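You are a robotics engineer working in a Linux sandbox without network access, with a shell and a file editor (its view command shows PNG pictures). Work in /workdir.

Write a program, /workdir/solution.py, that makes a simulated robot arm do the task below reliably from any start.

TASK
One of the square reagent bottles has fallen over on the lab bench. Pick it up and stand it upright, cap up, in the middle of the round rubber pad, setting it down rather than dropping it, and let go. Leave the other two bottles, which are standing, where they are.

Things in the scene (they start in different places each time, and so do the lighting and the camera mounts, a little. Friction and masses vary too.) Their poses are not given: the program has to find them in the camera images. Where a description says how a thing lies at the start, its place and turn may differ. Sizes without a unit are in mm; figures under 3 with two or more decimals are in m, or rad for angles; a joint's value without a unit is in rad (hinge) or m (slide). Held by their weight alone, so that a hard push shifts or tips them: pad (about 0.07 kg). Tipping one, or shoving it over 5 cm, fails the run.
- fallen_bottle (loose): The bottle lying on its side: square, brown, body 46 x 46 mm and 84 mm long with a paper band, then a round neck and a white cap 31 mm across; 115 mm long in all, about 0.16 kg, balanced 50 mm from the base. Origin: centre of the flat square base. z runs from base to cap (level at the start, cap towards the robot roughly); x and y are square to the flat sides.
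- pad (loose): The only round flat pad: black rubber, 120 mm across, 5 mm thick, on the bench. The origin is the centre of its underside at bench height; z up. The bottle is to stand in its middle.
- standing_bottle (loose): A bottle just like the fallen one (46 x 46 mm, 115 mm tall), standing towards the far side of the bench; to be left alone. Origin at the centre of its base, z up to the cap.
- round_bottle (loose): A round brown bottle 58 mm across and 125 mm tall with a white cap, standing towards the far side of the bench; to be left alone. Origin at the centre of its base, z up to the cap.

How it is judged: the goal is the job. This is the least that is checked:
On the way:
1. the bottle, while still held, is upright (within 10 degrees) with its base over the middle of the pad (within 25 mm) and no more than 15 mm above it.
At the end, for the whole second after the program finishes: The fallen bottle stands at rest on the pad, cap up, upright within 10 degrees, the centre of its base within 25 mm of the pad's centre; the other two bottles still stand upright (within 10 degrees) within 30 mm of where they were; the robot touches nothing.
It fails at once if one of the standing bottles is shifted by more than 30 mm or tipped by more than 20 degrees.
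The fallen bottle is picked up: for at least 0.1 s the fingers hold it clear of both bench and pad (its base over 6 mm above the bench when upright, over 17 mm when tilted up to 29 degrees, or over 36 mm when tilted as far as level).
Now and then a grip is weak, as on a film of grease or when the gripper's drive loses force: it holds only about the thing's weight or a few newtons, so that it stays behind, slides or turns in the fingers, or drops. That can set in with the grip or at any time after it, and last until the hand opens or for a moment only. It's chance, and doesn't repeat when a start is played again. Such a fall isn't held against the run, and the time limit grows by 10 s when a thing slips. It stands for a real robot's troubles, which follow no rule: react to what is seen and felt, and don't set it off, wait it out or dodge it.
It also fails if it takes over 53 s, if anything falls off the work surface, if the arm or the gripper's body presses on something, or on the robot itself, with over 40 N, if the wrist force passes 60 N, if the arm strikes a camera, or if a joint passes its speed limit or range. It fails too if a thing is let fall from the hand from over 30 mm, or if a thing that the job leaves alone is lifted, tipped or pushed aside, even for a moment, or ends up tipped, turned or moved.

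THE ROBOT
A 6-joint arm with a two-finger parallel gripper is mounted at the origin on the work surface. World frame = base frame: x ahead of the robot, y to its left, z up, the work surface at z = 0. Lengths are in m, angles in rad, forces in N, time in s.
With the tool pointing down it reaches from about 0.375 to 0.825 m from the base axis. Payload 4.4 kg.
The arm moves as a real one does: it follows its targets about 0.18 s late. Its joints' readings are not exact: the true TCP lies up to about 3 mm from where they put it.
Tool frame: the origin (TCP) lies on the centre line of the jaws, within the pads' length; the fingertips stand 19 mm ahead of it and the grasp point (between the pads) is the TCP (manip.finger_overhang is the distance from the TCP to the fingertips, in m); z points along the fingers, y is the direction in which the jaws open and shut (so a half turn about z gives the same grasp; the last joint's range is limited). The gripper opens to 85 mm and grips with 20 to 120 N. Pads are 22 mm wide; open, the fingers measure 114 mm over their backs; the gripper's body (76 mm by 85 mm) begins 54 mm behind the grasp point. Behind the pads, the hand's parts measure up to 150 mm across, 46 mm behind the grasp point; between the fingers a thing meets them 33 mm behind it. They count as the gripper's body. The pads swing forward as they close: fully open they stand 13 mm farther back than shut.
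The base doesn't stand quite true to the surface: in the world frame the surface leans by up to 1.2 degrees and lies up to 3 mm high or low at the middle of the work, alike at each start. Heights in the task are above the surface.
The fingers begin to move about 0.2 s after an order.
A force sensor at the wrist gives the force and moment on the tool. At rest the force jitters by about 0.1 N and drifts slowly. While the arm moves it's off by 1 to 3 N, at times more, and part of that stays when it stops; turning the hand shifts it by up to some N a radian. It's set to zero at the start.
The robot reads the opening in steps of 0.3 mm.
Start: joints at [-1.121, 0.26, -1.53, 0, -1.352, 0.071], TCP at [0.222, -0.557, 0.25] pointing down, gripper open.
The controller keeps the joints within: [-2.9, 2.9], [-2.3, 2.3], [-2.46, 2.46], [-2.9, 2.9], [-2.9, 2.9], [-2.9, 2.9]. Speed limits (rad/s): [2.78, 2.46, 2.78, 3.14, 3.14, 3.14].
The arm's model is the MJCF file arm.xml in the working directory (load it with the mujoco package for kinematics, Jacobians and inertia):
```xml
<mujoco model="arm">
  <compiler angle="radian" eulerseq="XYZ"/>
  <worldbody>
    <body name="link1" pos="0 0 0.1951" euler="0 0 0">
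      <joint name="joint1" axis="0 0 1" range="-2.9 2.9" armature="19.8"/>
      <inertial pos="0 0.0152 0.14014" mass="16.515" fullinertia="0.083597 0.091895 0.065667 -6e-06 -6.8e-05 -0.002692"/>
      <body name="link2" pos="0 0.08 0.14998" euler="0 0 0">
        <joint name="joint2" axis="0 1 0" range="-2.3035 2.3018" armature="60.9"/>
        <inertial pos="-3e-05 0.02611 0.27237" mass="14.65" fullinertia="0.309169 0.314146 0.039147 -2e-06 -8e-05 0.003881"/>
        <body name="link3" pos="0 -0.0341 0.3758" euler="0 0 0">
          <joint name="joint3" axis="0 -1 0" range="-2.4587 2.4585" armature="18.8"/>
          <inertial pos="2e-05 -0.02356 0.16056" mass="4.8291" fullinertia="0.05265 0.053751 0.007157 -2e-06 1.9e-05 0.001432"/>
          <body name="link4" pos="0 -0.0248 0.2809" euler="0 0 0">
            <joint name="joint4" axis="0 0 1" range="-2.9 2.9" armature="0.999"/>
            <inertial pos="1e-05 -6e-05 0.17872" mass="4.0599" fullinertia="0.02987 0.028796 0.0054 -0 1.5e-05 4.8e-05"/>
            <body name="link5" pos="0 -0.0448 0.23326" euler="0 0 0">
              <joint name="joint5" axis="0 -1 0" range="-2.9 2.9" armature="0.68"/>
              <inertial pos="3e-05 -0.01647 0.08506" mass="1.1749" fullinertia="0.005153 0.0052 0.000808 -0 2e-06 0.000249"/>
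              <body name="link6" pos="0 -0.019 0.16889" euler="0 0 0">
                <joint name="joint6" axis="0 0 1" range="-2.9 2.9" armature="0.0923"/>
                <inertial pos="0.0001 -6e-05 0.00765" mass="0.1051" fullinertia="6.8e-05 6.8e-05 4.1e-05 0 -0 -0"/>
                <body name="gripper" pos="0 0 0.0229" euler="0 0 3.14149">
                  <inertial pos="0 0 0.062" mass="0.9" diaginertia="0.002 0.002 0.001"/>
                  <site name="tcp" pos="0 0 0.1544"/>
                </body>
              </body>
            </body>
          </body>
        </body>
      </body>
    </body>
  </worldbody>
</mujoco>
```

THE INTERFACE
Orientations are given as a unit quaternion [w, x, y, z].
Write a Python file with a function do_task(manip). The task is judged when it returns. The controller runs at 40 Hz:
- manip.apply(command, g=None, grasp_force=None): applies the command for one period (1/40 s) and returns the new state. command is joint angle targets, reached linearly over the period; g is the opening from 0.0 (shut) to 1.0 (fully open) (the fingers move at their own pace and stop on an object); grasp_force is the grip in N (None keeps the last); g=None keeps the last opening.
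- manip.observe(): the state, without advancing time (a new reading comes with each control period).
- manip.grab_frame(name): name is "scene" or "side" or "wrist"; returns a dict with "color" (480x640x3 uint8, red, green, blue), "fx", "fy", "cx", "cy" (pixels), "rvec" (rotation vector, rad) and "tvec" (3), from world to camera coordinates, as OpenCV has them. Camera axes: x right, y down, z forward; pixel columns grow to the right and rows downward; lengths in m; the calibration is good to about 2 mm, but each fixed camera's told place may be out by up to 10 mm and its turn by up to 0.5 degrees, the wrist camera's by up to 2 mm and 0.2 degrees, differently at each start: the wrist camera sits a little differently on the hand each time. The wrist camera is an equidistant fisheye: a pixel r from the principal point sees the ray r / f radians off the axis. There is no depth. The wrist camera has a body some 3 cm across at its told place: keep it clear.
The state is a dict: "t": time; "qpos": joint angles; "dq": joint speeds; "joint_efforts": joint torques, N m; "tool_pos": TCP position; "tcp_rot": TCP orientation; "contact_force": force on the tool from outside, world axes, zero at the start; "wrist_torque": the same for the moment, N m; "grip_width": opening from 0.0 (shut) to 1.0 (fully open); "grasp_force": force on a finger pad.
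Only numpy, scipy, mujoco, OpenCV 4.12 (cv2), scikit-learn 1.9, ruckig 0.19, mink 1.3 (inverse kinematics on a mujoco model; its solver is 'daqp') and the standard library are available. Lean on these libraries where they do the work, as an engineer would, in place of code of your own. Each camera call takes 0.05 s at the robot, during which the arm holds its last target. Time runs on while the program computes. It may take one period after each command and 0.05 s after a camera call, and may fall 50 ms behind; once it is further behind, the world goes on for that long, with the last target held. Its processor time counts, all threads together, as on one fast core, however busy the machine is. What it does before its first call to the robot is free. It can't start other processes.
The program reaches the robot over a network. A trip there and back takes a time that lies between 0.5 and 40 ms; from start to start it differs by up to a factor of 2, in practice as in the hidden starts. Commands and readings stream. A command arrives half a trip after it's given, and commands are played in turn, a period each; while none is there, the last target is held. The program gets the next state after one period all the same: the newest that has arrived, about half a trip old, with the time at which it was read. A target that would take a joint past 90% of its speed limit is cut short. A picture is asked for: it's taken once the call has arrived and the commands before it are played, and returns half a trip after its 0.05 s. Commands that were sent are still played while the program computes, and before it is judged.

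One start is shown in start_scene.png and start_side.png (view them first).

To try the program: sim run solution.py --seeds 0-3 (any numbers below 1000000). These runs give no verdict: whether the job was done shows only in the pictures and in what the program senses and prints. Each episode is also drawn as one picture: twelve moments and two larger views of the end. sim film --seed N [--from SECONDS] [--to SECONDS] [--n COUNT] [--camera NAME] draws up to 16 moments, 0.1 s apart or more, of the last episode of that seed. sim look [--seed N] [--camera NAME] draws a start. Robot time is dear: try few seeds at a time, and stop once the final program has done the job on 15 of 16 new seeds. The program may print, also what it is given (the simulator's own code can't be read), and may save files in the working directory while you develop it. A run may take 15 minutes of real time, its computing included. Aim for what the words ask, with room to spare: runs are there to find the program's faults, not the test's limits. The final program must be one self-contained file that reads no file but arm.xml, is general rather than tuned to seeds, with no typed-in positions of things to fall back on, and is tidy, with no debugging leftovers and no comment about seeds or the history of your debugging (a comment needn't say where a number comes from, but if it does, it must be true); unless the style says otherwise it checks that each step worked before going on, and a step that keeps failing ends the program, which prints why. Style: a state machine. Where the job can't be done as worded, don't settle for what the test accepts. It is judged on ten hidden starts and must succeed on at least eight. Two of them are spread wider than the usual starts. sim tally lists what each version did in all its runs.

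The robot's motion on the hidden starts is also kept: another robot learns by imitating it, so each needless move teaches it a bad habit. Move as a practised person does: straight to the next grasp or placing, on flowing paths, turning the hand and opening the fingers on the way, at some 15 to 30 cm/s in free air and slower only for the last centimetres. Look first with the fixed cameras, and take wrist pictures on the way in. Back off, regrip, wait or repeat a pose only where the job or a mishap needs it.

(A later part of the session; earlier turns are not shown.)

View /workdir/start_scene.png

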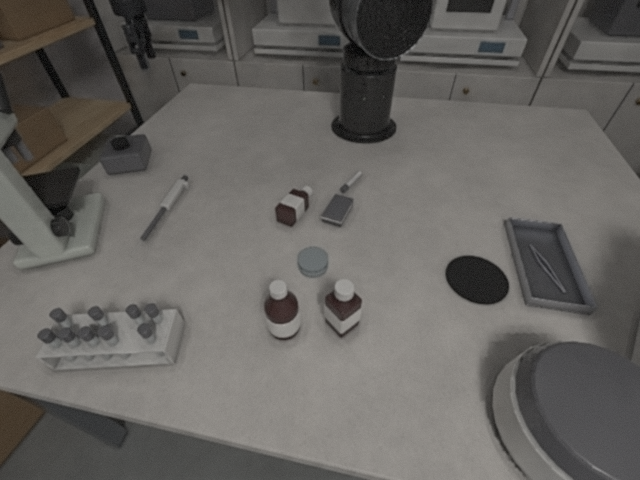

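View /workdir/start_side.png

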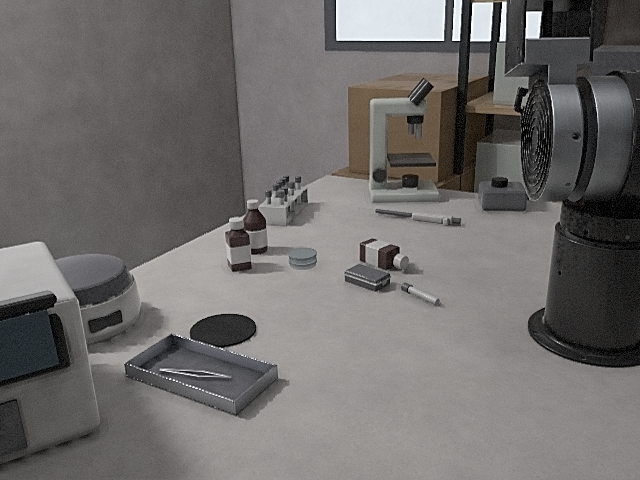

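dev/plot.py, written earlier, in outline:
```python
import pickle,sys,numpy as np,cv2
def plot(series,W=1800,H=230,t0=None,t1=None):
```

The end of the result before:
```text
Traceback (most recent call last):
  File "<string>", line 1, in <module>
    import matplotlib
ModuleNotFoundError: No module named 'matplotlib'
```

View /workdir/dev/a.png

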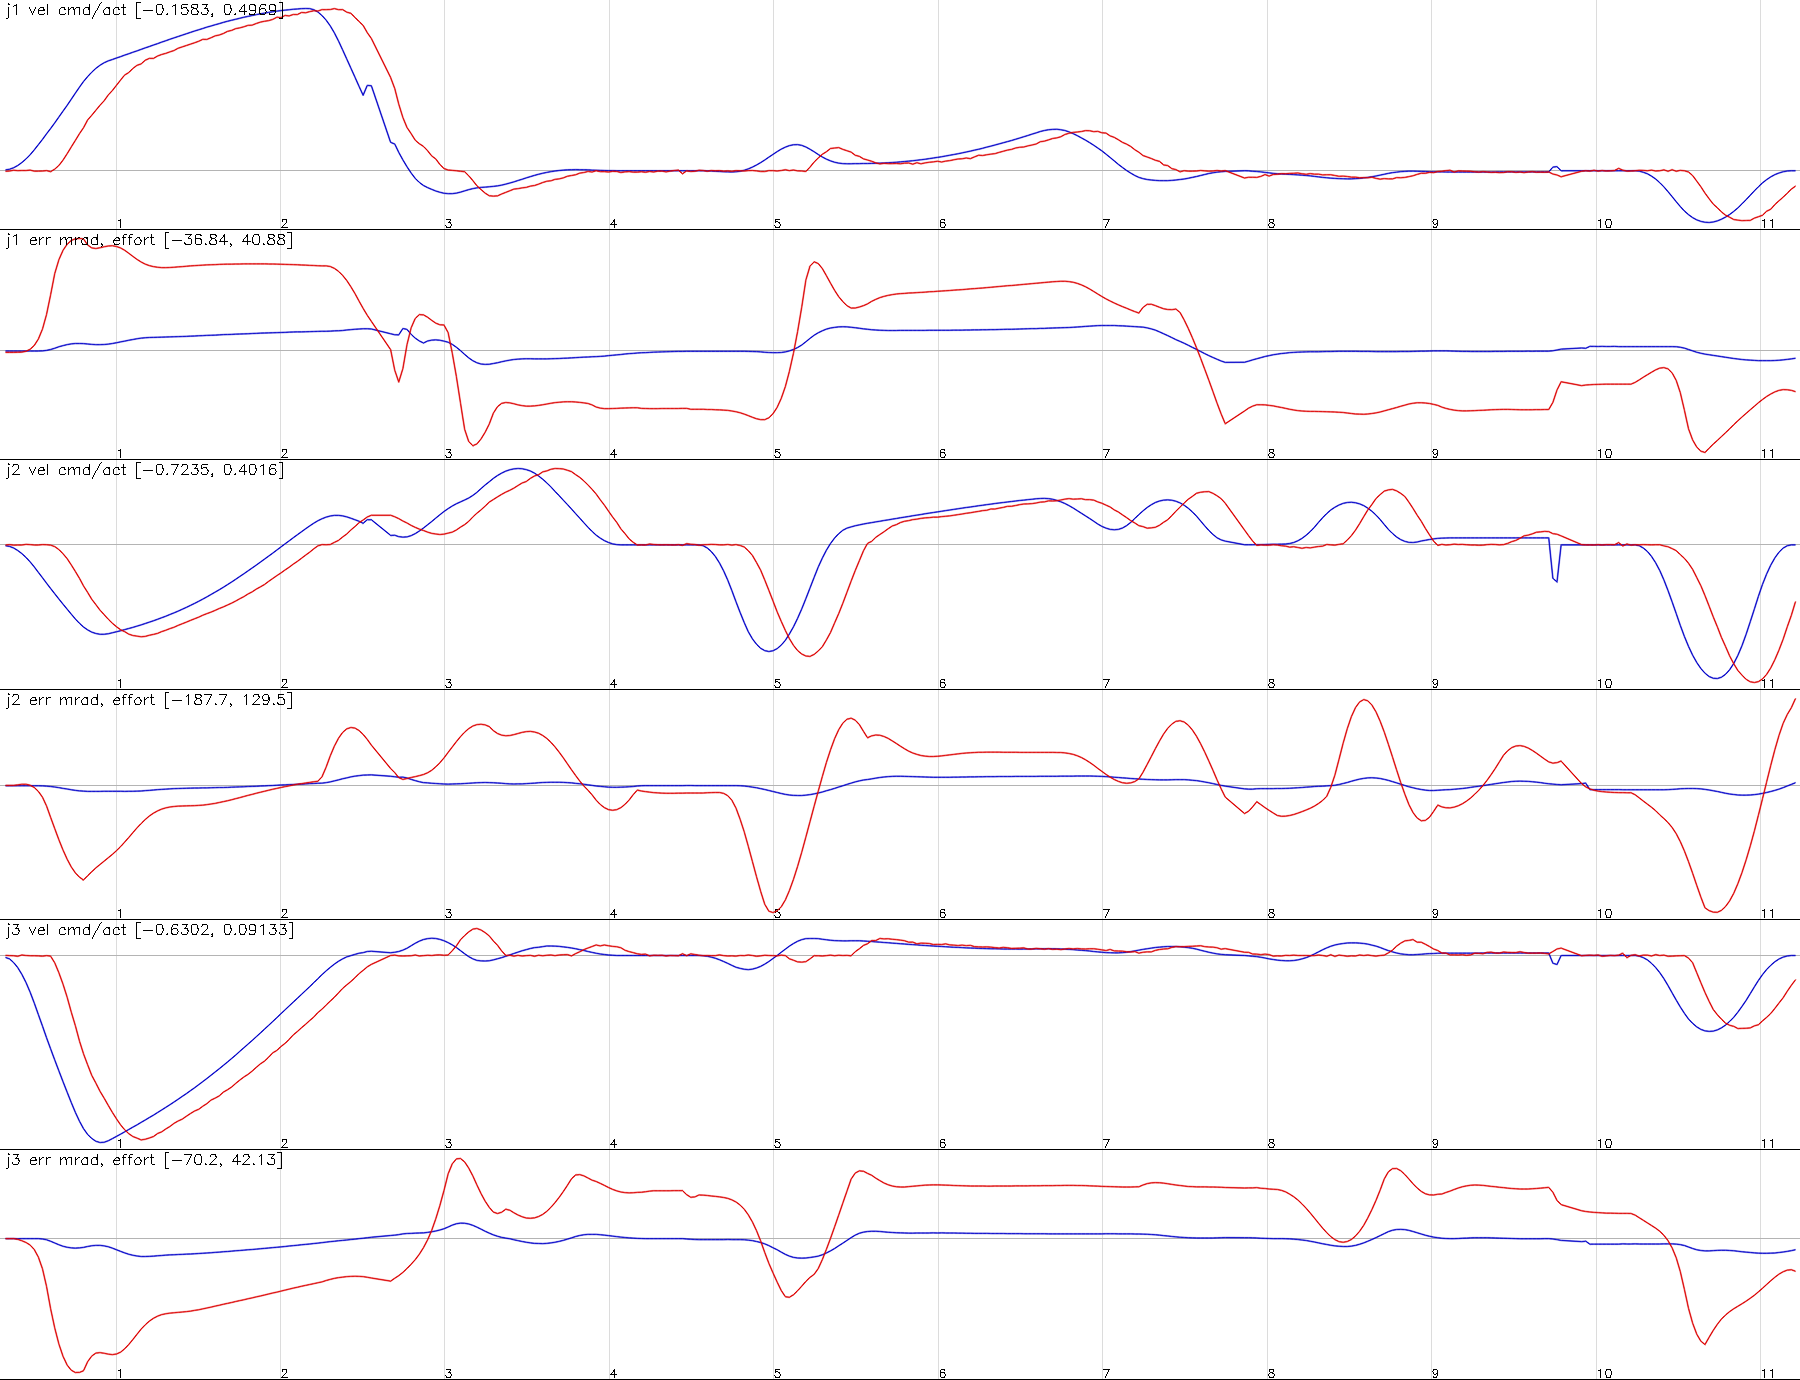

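```bash
cd /workdir; cat > dev/ident.py <<'E'
import sys;sys.path.insert(0,'dev')
from plot import *
import mujoco
from scipy.optimize import least_squares
from scipy.signal import lfilter
np.set_printoptions(precision=4,suppress=True,linewidth=170)
m=mujoco.MjModel.from_xml_path('arm.xml');d=mujoco.MjData(m)
for run in (18,17):
  t,c,q,dq,e,F,p=load(run);G=[];M=[]
  if run==17: t,c,q,dq,e=[x[:-2] for x in (t,c,q,dq,e)]
  for x in q:
    d.qpos[:]=x;mujoco.mj_forward(m,d);G.append(d.qfrc_bias.copy());MM=np.zeros((6,6));mujoco.mj_fullM(m,d,MM) if False else None
  e=e-G;h=0.002;T=np.arange(t[0],t[-1],h)
  tt=[t[0]];cc=[c[0]]
  for i in range(1,len(t)):
    if t[i]-t[i-1]>0.03: tt.append(t[i]-.025);cc.append(c[i-1])
    tt.append(t[i]);cc.append(c[i])
  cc=np.array(cc)
  def ref(j,D,tau):
    r=np.interp(T-D,tt,cc[:,j])-cc[0,j];a=np.exp(-h/abs(tau));return lfilter([1-a],[1,-a],r)+cc[0,j]
  for j in (3,4,5):
    o=least_squares(lambda x:np.interp(t,T,ref(j,*x))-q[:,j],[.1,.08]);print(j+1,o.x,o.fun.std())
  S=[]
  from scipy.interpolate import CubicSpline
  for j in range(3):
    qq=CubicSpline(t,q[:,j])(T)
    def reg(x,full=False):
        r=ref(j,*x);er=r-qq
        A=np.c_[np.interp(t,T,er),np.interp(t,T,np.cumsum(er)*h),np.interp(t,T,np.gradient(r,h)),dq[:,j],np.ones(len(t))]
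        w=np.linalg.lstsq(A,e[:,j],rcond=None)[0]
        return (w,A@w) if full else A@w-e[:,j]
    o=least_squares(reg,[.08,.04]);w,pr=reg(o.x,True);print(j+1,o.x,w,o.fun.std())
    S.append((f'j{j+1}',[(t,e[:,j]),(t,pr)]))
    k=np.abs(dq[:,j])>.02;acc=CubicSpline(t,q[:,j])(t,2);acc=np.gradient(dq[:,j],t)
    A=np.c_[np.sign(dq[:,j]),dq[:,j],acc,np.ones(len(t))][k];print('   fric',np.linalg.lstsq(A,e[k,j],rcond=None)[0])
  if run==18: plot(S,H=350)
E
python dev/ident.py
```

View /workdir/dev/a.png

```text
4 [0.1243 0.097 ] 0.0015484763156127517
5 [0.1191 0.1028] 0.0026778937260285057
6 [0.1146 0.099 ] 0.0006650176781690991
1 [0.05   0.0747] [4335.9113 -259.558  -139.9847 -181.7624    7.4381] 6.762347842293975
   fric [20.802  18.9141 20.0712 -0.3887]
2 [0.0863 0.0083] [2970.8896   50.1279  230.0757 -413.5851   -2.5352] 19.817222161867985
   fric [33.3467 47.757  62.2773  0.0599]
3 [0.0677 0.071 ] [3626.7679  -29.8054  -11.9635 -139.026    12.2344] 12.930708537442428
   fric [26.4774 33.7646 18.3494  0.3395]
4 [0.0927 0.1133] 0.0008820896144160555
5 [0.1039 0.1036] 0.0008953767552854548
6 [0.0962 0.1001] 0.00036350379574647836
1 [0.0877 0.0298] [4035.9357  133.2446  291.9091 -576.3506    1.2279] 3.1684646763602418
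   fric [10.4317 18.8178 20.3041 10.4317]
2 [0.0843 0.0241] [2771.892   692.6107  551.1867 -699.9661   -1.6075] 15.71701078115513
   fric [33.9383 44.8658 61.8908  0.1823]
3 [0.0217 0.1488] [3200.3214 1606.9968   97.1206 -166.0334   -5.6888] 7.853660733489505
   fric [26.2799 32.9027 18.6798 -0.3398]
```

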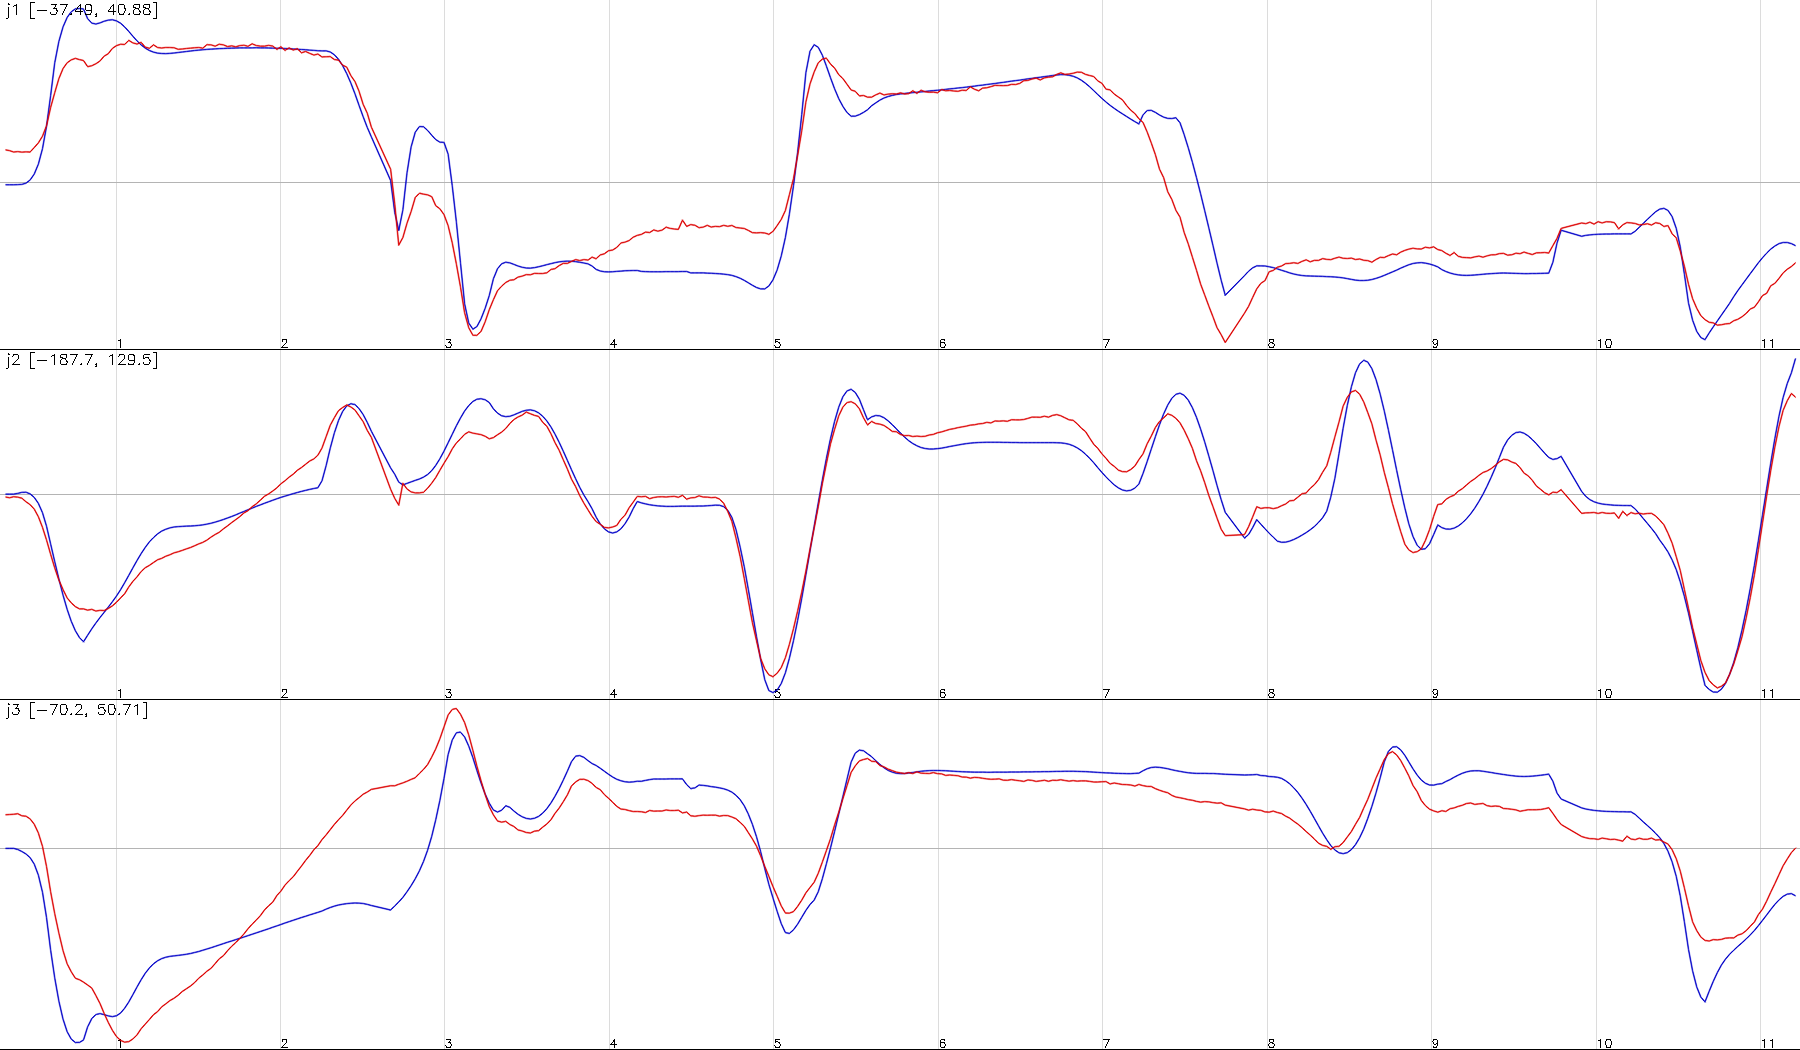

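```bash
cd /workdir; cat > dev/ident2.py <<'E'
import sys;sys.path.insert(0,'dev')
from plot import *
import mujoco
from scipy.optimize import least_squares
from scipy.interpolate import CubicSpline
from multiprocessing import Pool
np.set_printoptions(precision=4,suppress=True,linewidth=170)
m=mujoco.MjModel.from_xml_path('arm.xml');d=mujoco.MjData(m)
t,c,q,dq,e,F,p=load(18);k=t<9.7;t,c,q,dq,e=[x[k] for x in (t,c,q,dq,e)];G=[]
for x in q: d.qpos[:]=x;mujoco.mj_forward(m,d);G.append(d.qfrc_bias.copy())
e=e-G;h=0.0025;T=np.arange(t[0],t[-1],h)
tt=[t[0]];cc=[c[0]]
for i in range(1,len(t)):
    if t[i]-t[i-1]>0.03: tt.append(t[i]-.025);cc.append(c[i-1])
    tt.append(t[i]);cc.append(c[i])
cc=np.array(cc)
def sim(j,x):
    kp,kd,ki,Im,a,D,tau,J,b,Fc=x
    u=np.interp(T-D,tt,cc[:,j]).tolist();r=u[0];y=q[0,j];v=0;I=0;Y=[];E=[];al=1-np.exp(-h/tau)
    for ui in u:
        dr=(ui-r)*al;r+=dr;er=r-y;I=min(max(I+ki*er*h,-Im),Im);f=kp*er+I+kd*(a*dr/h-v)
        w=v+h*(f-b*v)/J;s=h*Fc/J;v=w-s if w>s else w+s if w<-s else 0.;y+=v*h;Y.append(y);E.append(f)
    return np.interp(t,T,Y),np.interp(t,T,E)
def fit(a):
    j,seed=a;rng=np.random.default_rng(seed)
    J,b,Fc=[(22,19,21),(68,46,33.5),(20,33,26.4)][j]
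    x0=np.array([4000,500,15000,30,.5,.08,.06,J,b,Fc]);x0[:7]*=np.exp(rng.normal(0,.4,7))
    def res(z): y,f=sim(j,z*x0);return np.r_[(y-q[:,j])*1000,(f-e[:,j])*.1]
    o=least_squares(res,np.ones(10),bounds=(1e-3,20),diff_step=1e-3,max_nfev=60);return j,o.cost,o.x*x0,o.fun[:len(t)].std()
R=Pool(4).map(fit,[(j,s) for j in range(3) for s in range(8)]);S=[]
for j in range(3):
    for r in sorted([r for r in R if r[0]==j],key=lambda r:r[1])[:2]: print(r)
    x=min([r for r in R if r[0]==j],key=lambda r:r[1])[2];y,f=sim(j,x);cd=np.interp(t-.2,t,c[:,j])
    S+=[('err',[(t,cd-q[:,j]),(t,cd-y)]),('eff',[(t,e[:,j]),(t,f)])]
plot(S)
E
OMP_NUM_THREADS=1 python dev/ident2.py
```

View /workdir/dev/a.png

```text
(0, np.float64(148.1645552360796), array([5249.0416,  575.8756,   57.0143,   90.165 ,    4.9731,    0.107 ,    0.5285,   17.7728,   18.0018,   20.8799]), np.float64(0.8308827518861824))
(0, np.float64(626.5374584120686), array([    5.5252,   420.3799, 55010.3555,    24.6103,     1.0343,     0.0666,     0.1253,    13.5826,    10.3715,    24.0539]), np.float64(1.4773191616986503))
(1, np.float64(3457.362085011362), array([6073.6874,  557.2731,  433.5431,   93.2218,    0.001 ,    0.0792,    0.0265,   61.3803,   47.4347,   32.1054]), np.float64(4.004958932212155))
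(1, np.float64(3942.3971104757584), array([5788.5824,  522.6699,  962.8757,   10.8728,    0.3624,    0.0778,    0.0626,   61.1915,   39.9908,   34.3791]), np.float64(4.097856966710446))
(2, np.float64(349.30703419949225), array([ 3816.2518,   360.9514, 11152.8965,    23.2636,     0.0005,     0.0749,     0.0368,    22.4235,    36.0002,    25.1994]), np.float64(1.3246143487097908))
(2, np.float64(349.3132620208332), array([ 3814.432 ,   360.6149, 11148.8799,    23.2546,     0.0007,     0.0749,     0.0369,    22.4061,    36.0374,    25.1894]), np.float64(1.324642197929003))
```

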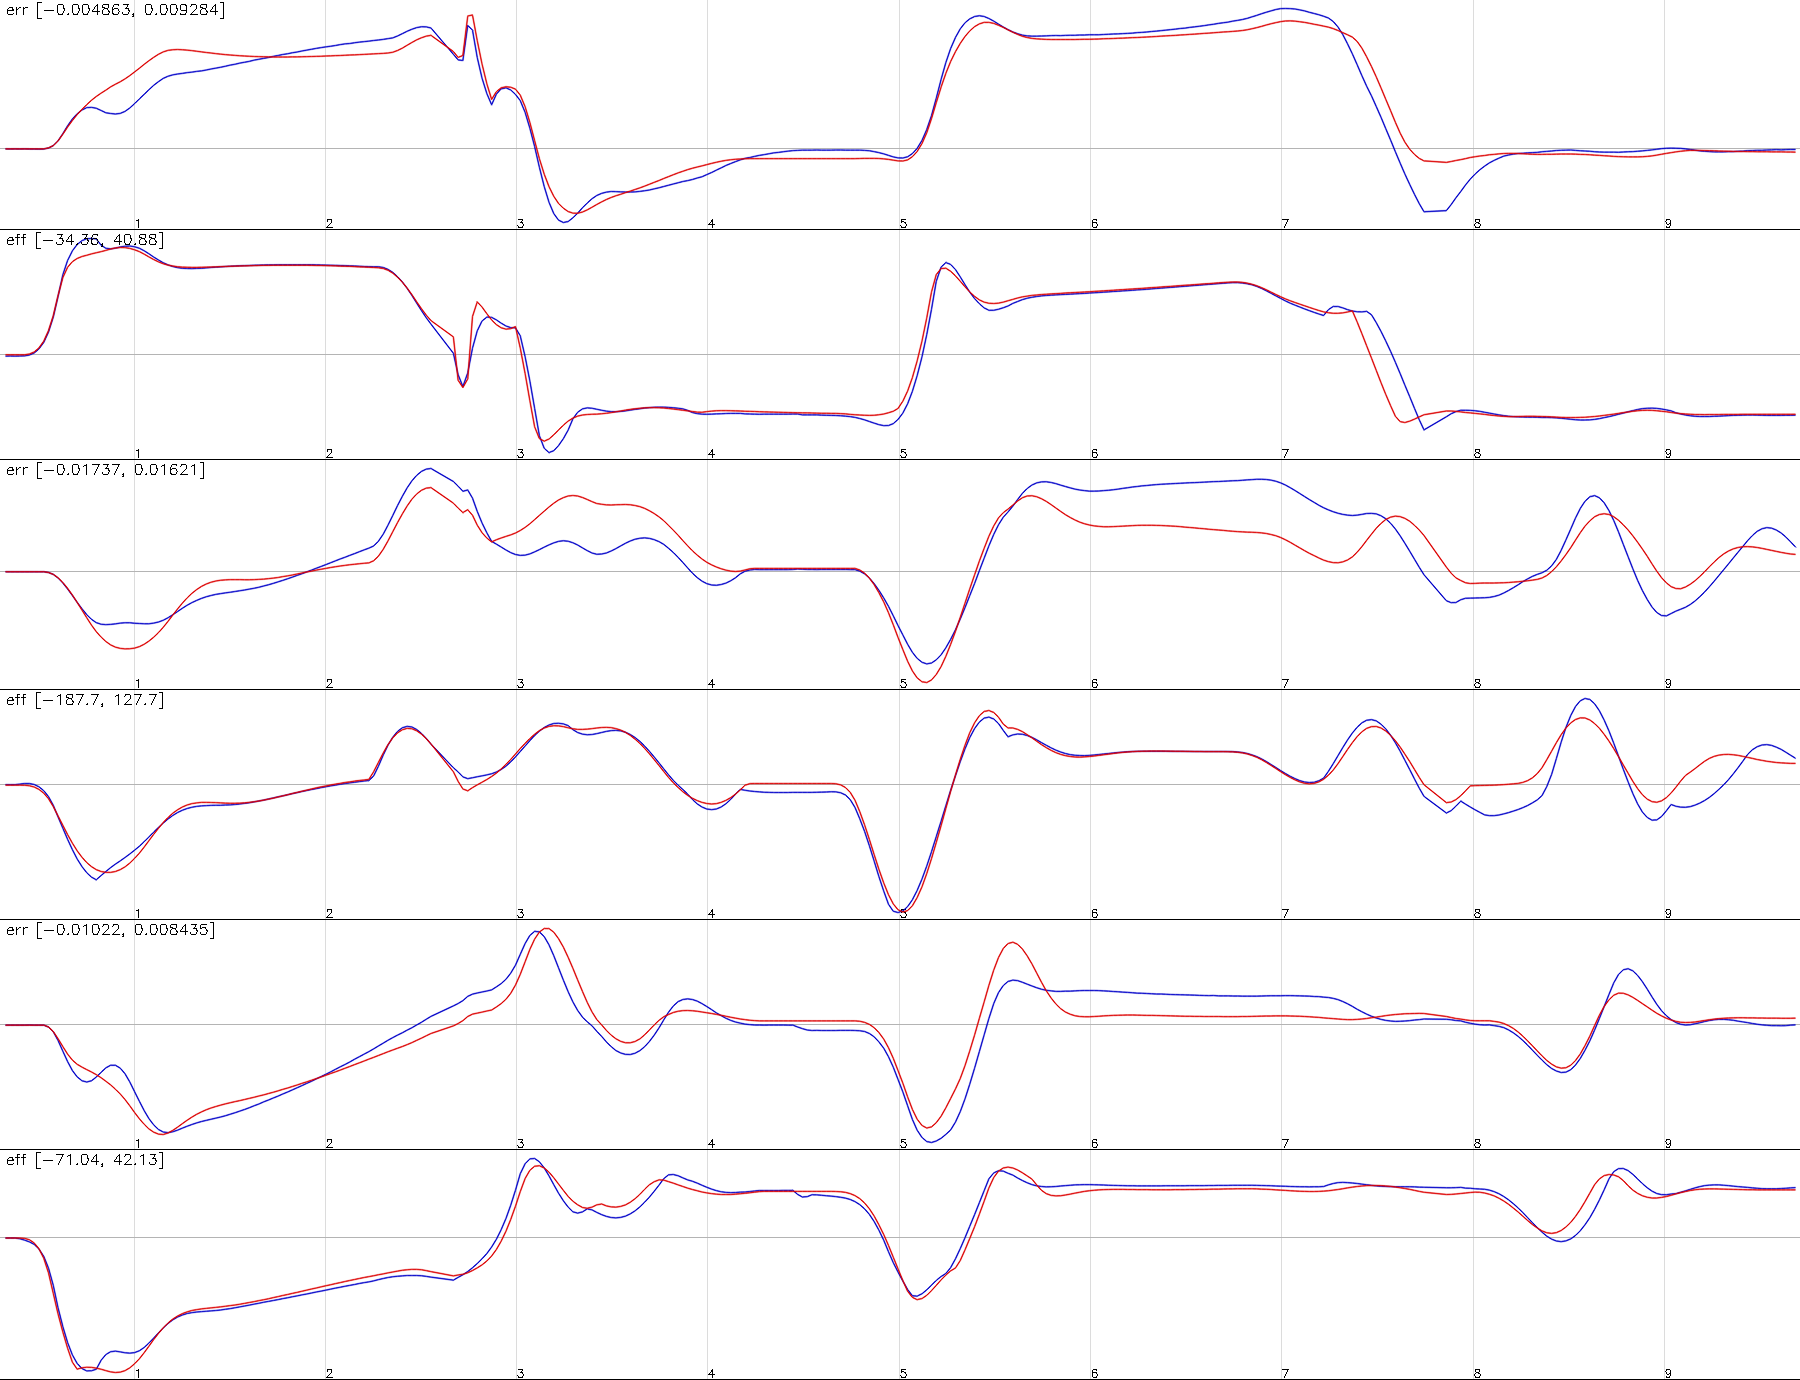

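```bash
cd /workdir; cat > dev/ident3.py <<'E'
import sys;sys.path.insert(0,'dev')
from plot import *
import mujoco
from scipy.optimize import least_squares
from scipy.signal import lfilter
np.set_printoptions(precision=4,suppress=True,linewidth=170)
m=mujoco.MjModel.from_xml_path('arm.xml');d=mujoco.MjData(m)
t,c,q,dq,e,F,p=load(18);G=[]
for x,v in zip(q,dq): d.qpos[:]=x;d.qvel[:]=v;mujoco.mj_forward(m,d);G.append(d.qfrc_bias.copy())
e=e-G;h=0.001;T=np.arange(t[0],t[-1],h)
tt=[t[0]];cc=[c[0]]
for i in range(1,len(t)):
    if t[i]-t[i-1]>0.03: tt.append(t[i]-.025);cc.append(c[i-1])
    tt.append(t[i]);cc.append(c[i])
cc=np.array(cc)
def ref(j,D,tau):
    r=np.interp(T-D,tt,cc[:,j])-cc[0,j];a=np.exp(-h/abs(tau));return lfilter([1-a],[1,-a],r)+cc[0,j]
S=[]
k1=(t>.3)&(t<2.2);k2=(t>4.9)&(t<6.8);k=k1|k2
for j in range(3):
    def reg(x,full=False):
        r=ref(j,*x);er=np.interp(t,T,r)-q[:,j];rv=np.interp(t,T,np.gradient(r,h))
        A=np.c_[er,rv,dq[:,j],k1,k2]
        w=np.linalg.lstsq(A[k],e[k,j],rcond=None)[0]
        return (w,e[:,j]-A[:,:3]@w[:3],er) if full else (A@w-e[:,j])[k]
    for x0 in ([.11,.1],[.1,.01],[.07,.04]):
      o=least_squares(reg,x0);w,I,er=reg(o.x,True);print(j+1,o.x,w,o.fun.std())
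    S.append((f'j{j+1} I, err',[(t,I),(t,er*3000)]))
S.append(('speed',[(t,np.abs(dq).max(1)),(t,np.abs(dq[:,:3]).max(1)),(t,np.linalg.norm(np.gradient(p,t,axis=0),axis=1))]))
plot(S,H=330)
E
OMP_NUM_THREADS=1 python dev/ident3.py
```

View /workdir/dev/a.png

```text
1 [0.0784 0.1188] [5683.59    306.1771 -350.7868    0.6762  -23.0448] 1.5868795149913786
1 [-0.0117  0.1135] [5666.5858 -243.329  -342.3008    1.2784  -22.8131] 1.5781836696027451
1 [-0.0117  0.1135] [5666.5868 -243.3269 -342.3004    1.2784  -22.8131] 1.5781836755029826
2 [0.075  0.1531] [4964.8476  666.1933 -498.8277  -19.4233  -27.4278] 9.916275551403345
2 [ 0.1497 -0.0007] [4459.5043  537.0084 -708.2584  -16.308   -23.6387] 9.453936692313793
2 [ 0.1497 -0.0007] [4459.5045  537.0103 -708.2594  -16.308   -23.6387] 9.45393668934455
3 [0.0743 0.0842] [4582.8029    1.9899 -191.3681  -10.1465   15.4306] 4.531475391141689
3 [0.0743 0.0842] [4582.8032    1.9992 -191.3681  -10.1465   15.4306] 4.531475397278701
3 [0.0743 0.0842] [4582.8029    1.9887 -191.3681  -10.1465   15.4306] 4.5314753922073265
```

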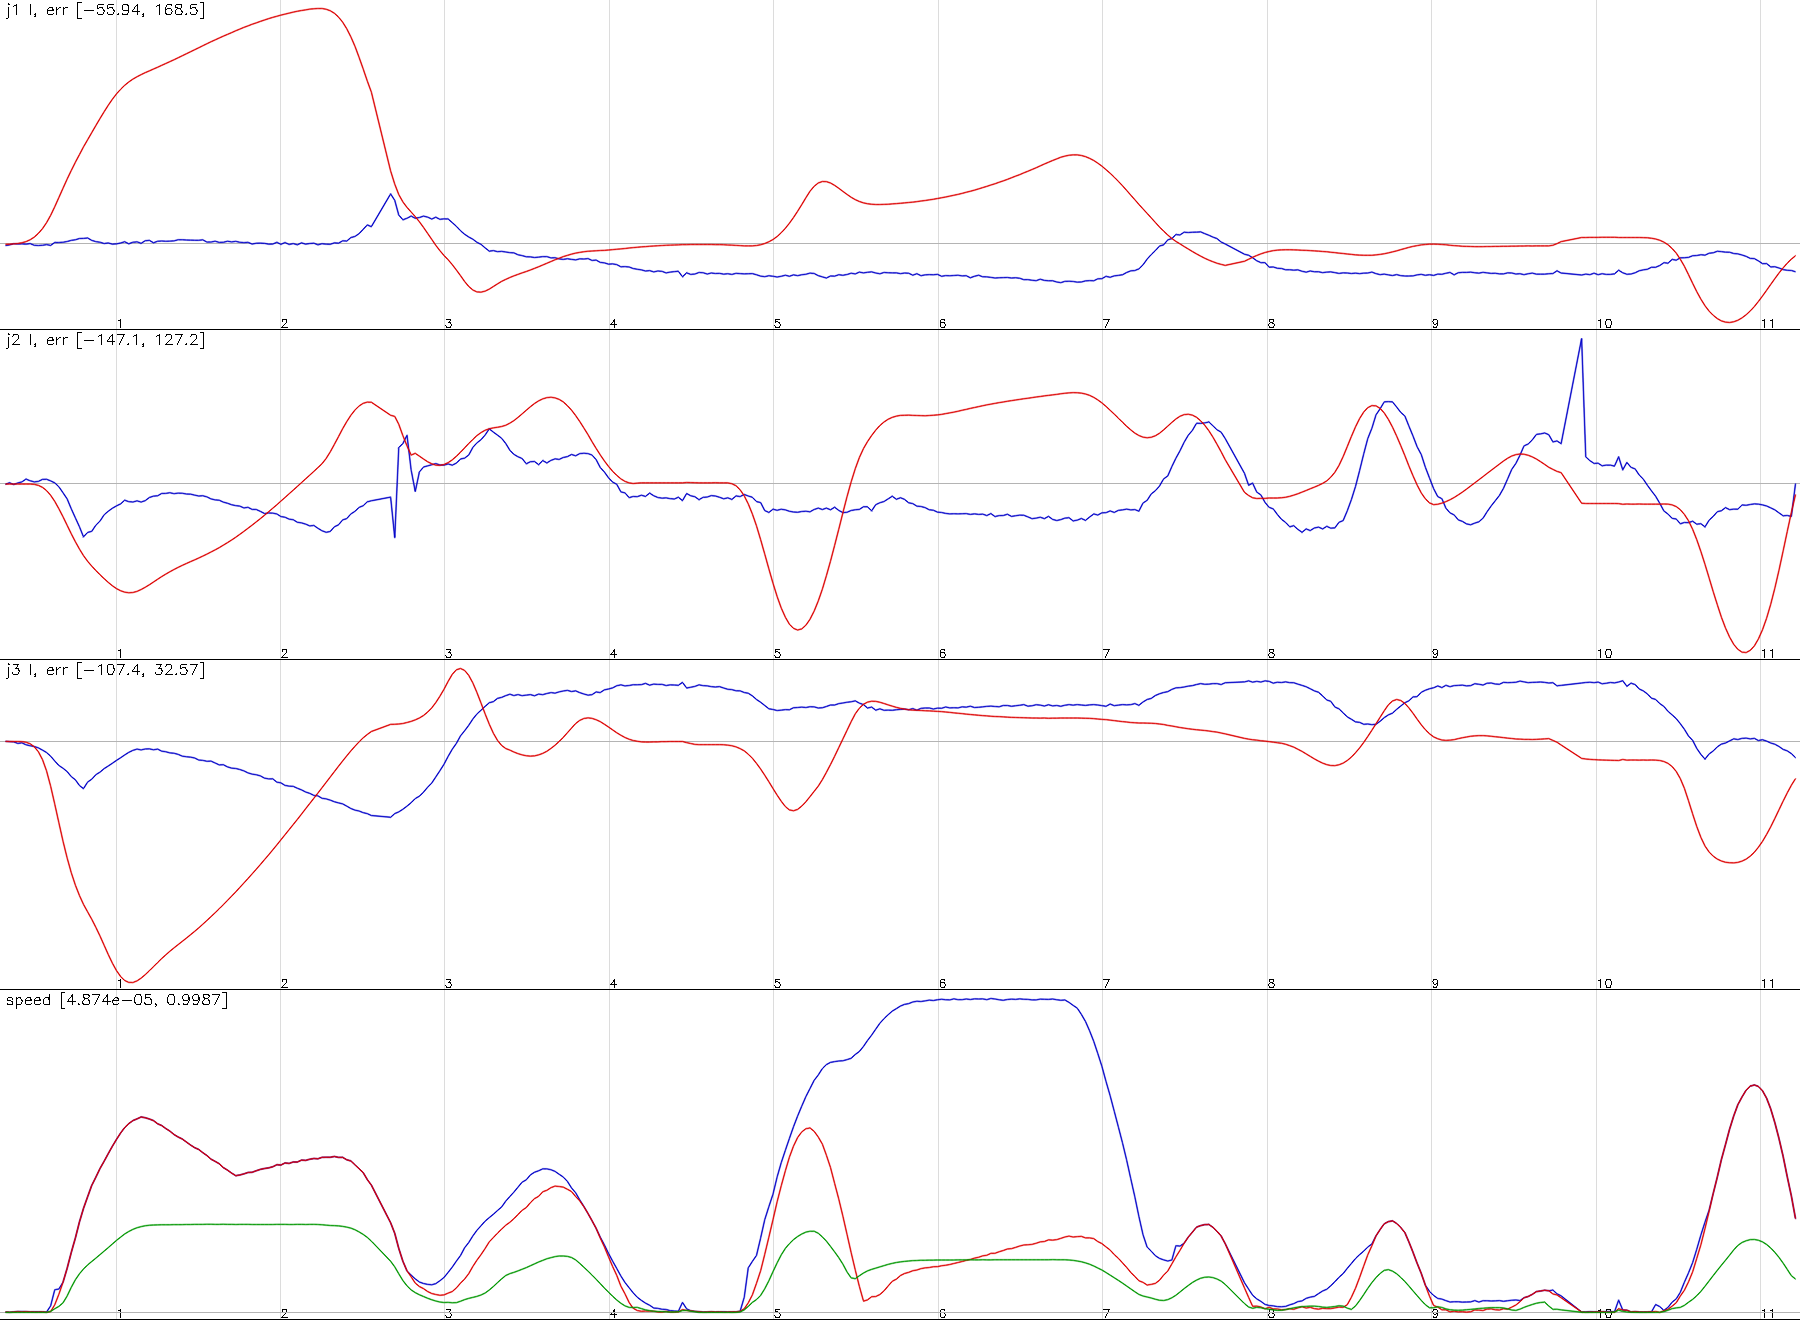

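```bash
cd /workdir; python - <<'E'
s=open('dev/ident2.py').read()
s=s.replace("kp,kd,ki,Im,a,D,tau,J,b,Fc=x","kp,kd,ki,t2,a,D,tau,J,b,Fc=x;r2=cc[0,j];a2=1-np.exp(-h/t2)")
s=s.replace("for ui in u:","for ui,g in zip(u,gate):").replace("I=min(max(I+ki*er*h,-Im),Im)","r2+=(r-r2)*a2;I+=g*ki*(r2-y)*h")
s=s.replace("def sim(","gate=(np.interp(T,t,np.abs(dq).max(1))<0.3).tolist()\ndef sim(")
s=s.replace("[4000,500,15000,30,.5,.08,.06,J,b,Fc]","[5000,500,15000,.05,.5,.09,.06,J,b,Fc]")
open('dev/ident2.py','w').write(s)
E
OMP_NUM_THREADS=1 python dev/ident2.py
```

View /workdir/dev/a.png

```text
(0, np.float64(3.9267534962940953), array([ 5770.5124,   487.349 , 23803.2677,     0.0834,     0.0003,     0.0756,     0.0536,    21.0623,    17.4761,    20.9093]), np.float64(0.11343364070779814))
(0, np.float64(3.9284757961866243), array([ 5770.4561,   487.3694, 23804.9654,     0.0834,     0.0004,     0.0756,     0.0536,    21.0636,    17.4765,    20.9091]), np.float64(0.11346296678861648))
(1, np.float64(27.936948098474094), array([ 7687.6041,   655.3981, 32559.6747,     0.0861,     0.0003,     0.0776,     0.0504,    62.2938,    40.1987,    34.9889]), np.float64(0.29213796264156283))
(1, np.float64(27.956443846409847), array([ 7687.2011,   655.1924, 32552.7554,     0.0861,     0.0004,     0.0775,     0.0505,    62.2959,    40.2091,    34.9854]), np.float64(0.29216676512990847))
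(2, np.float64(25.962692685081894), array([ 4926.1696,   265.1091, 18638.5023,     0.0242,     0.2496,     0.0785,     0.0966,    23.377 ,    33.9384,    26.0834]), np.float64(0.2564253597169919))
(2, np.float64(25.9627208517415), array([ 4926.3939,   265.0633, 18635.9266,     0.0242,     0.2493,     0.0784,     0.0966,    23.3793,    33.9401,    26.0833]), np.float64(0.2563810179832912))
```

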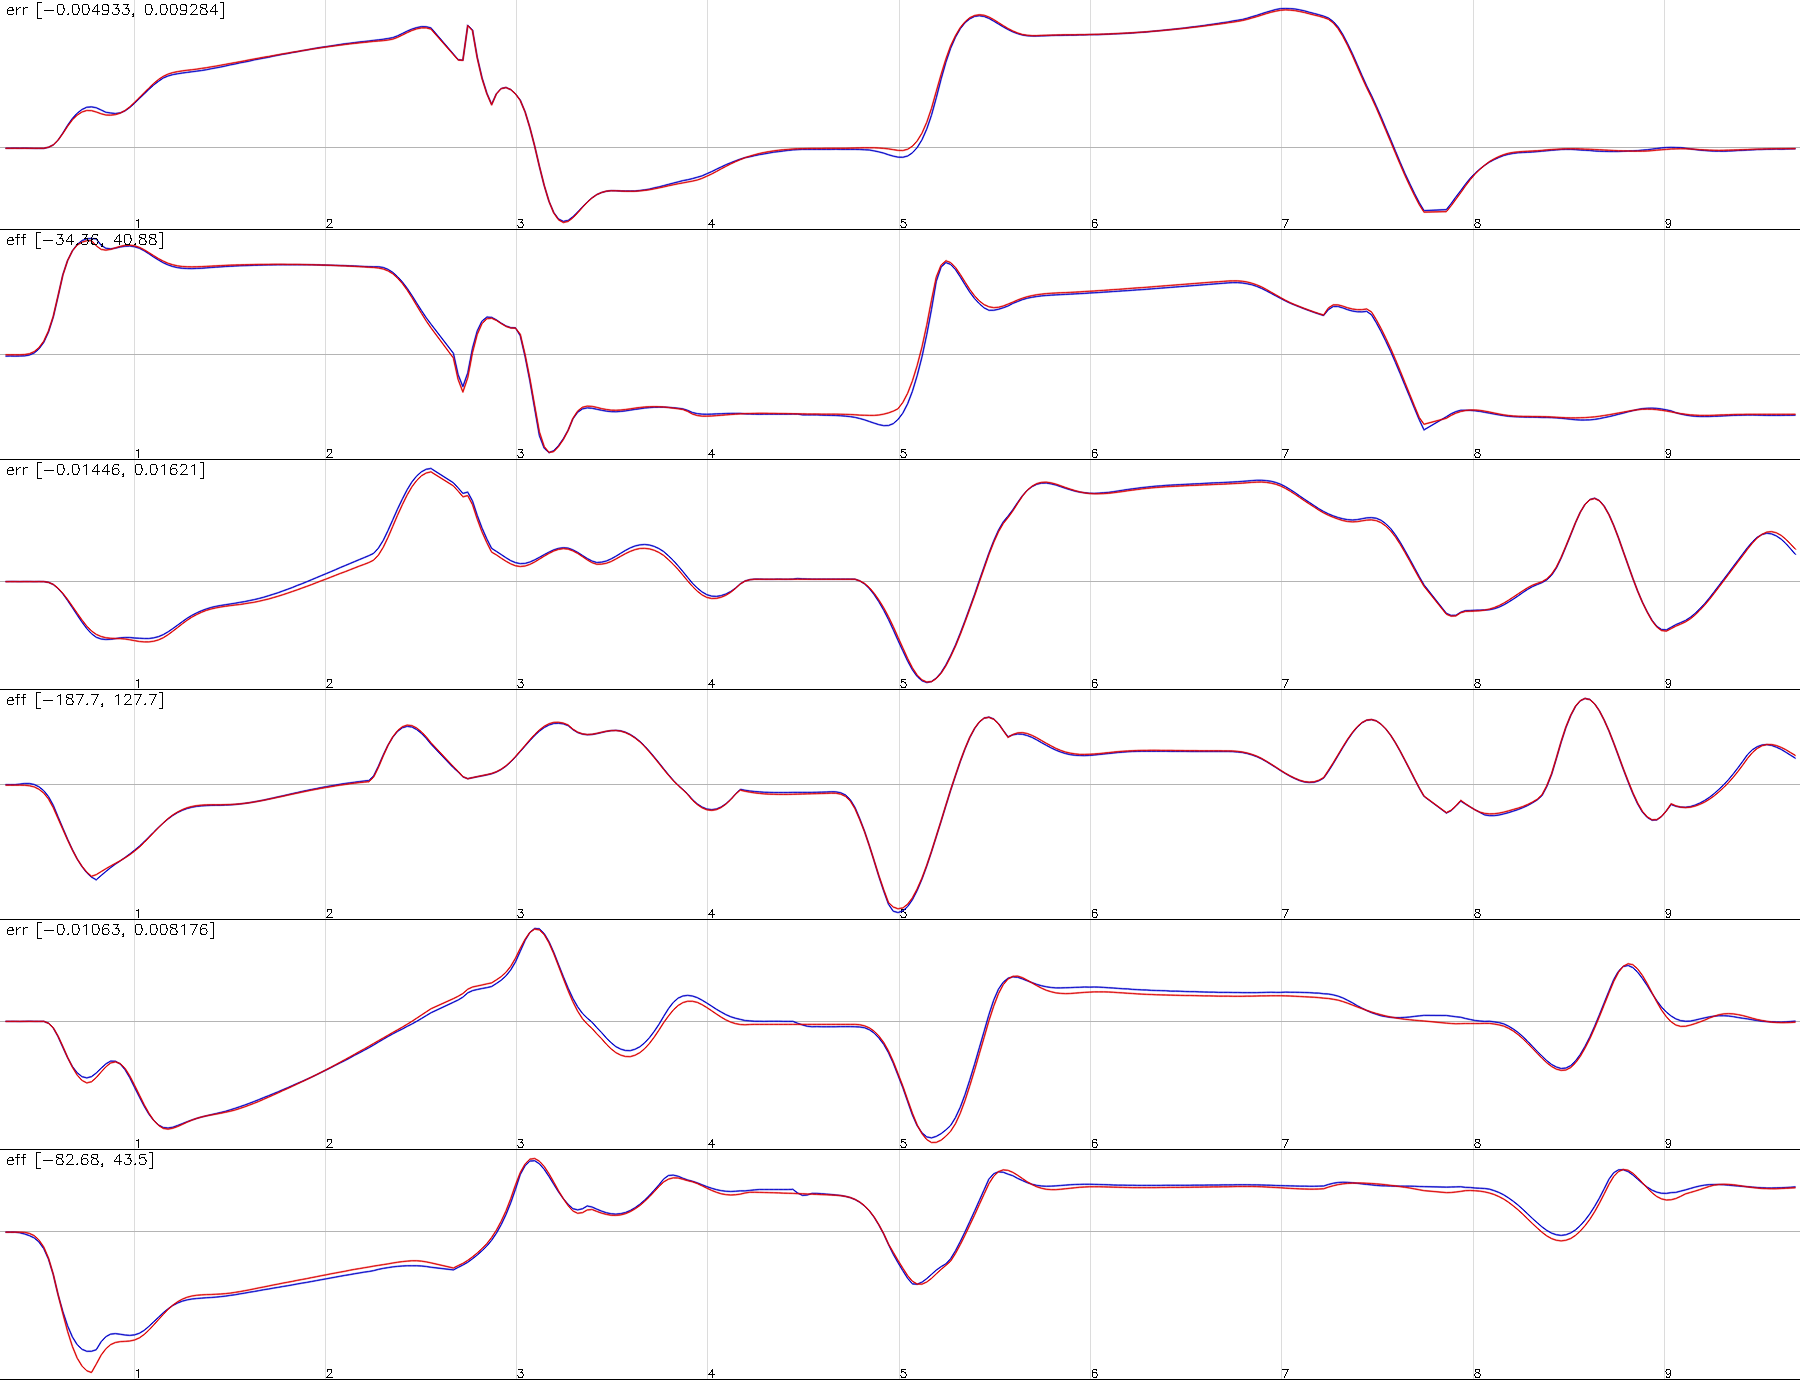

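```bash
cd /workdir; cat > dev/pics.py <<'E'
import pickle,sys
exec(open('solution.py').read())
ims=[]
for r in sys.argv[1:]:
    d=pickle.load(open(f'data/run_{r}.pkl','rb'))
    for k,(n,st,t,f) in enumerate(d['pics']):
        if st=='survey' or (n!='wrist' and st!='find'): continue
        v=View(f,d['mount'] if n=='wrist' else None);im=cv2.convertScaleAbs(f['color'][...,::-1].copy(),alpha=1.3)
        im[v.brown>.5,2]=160
        for kk,name,fit in d['fits']:
            if kk==k+1 or (st=='find' and 0<kk-k<=3):
                for p in v.project(globals()[name](v,fit[0])[0]): cv2.circle(im,tuple(np.rint(p).astype(int).tolist()),1,(0,255,0) if name[0]=='b' else (0,255,255),-1)
        cv2.putText(im,f'{r} {st} {t:.1f}',(5,15),0,.6,(255,255,0));ims.append(im)
while len(ims)%3: ims.append(ims[0]*0)
cv2.imwrite('dev/a.png',np.vstack([np.hstack(ims[i:i+3]) for i in range(0,len(ims),3)]))
E
python dev/pics.py 17 18
```

View /workdir/dev/a.png

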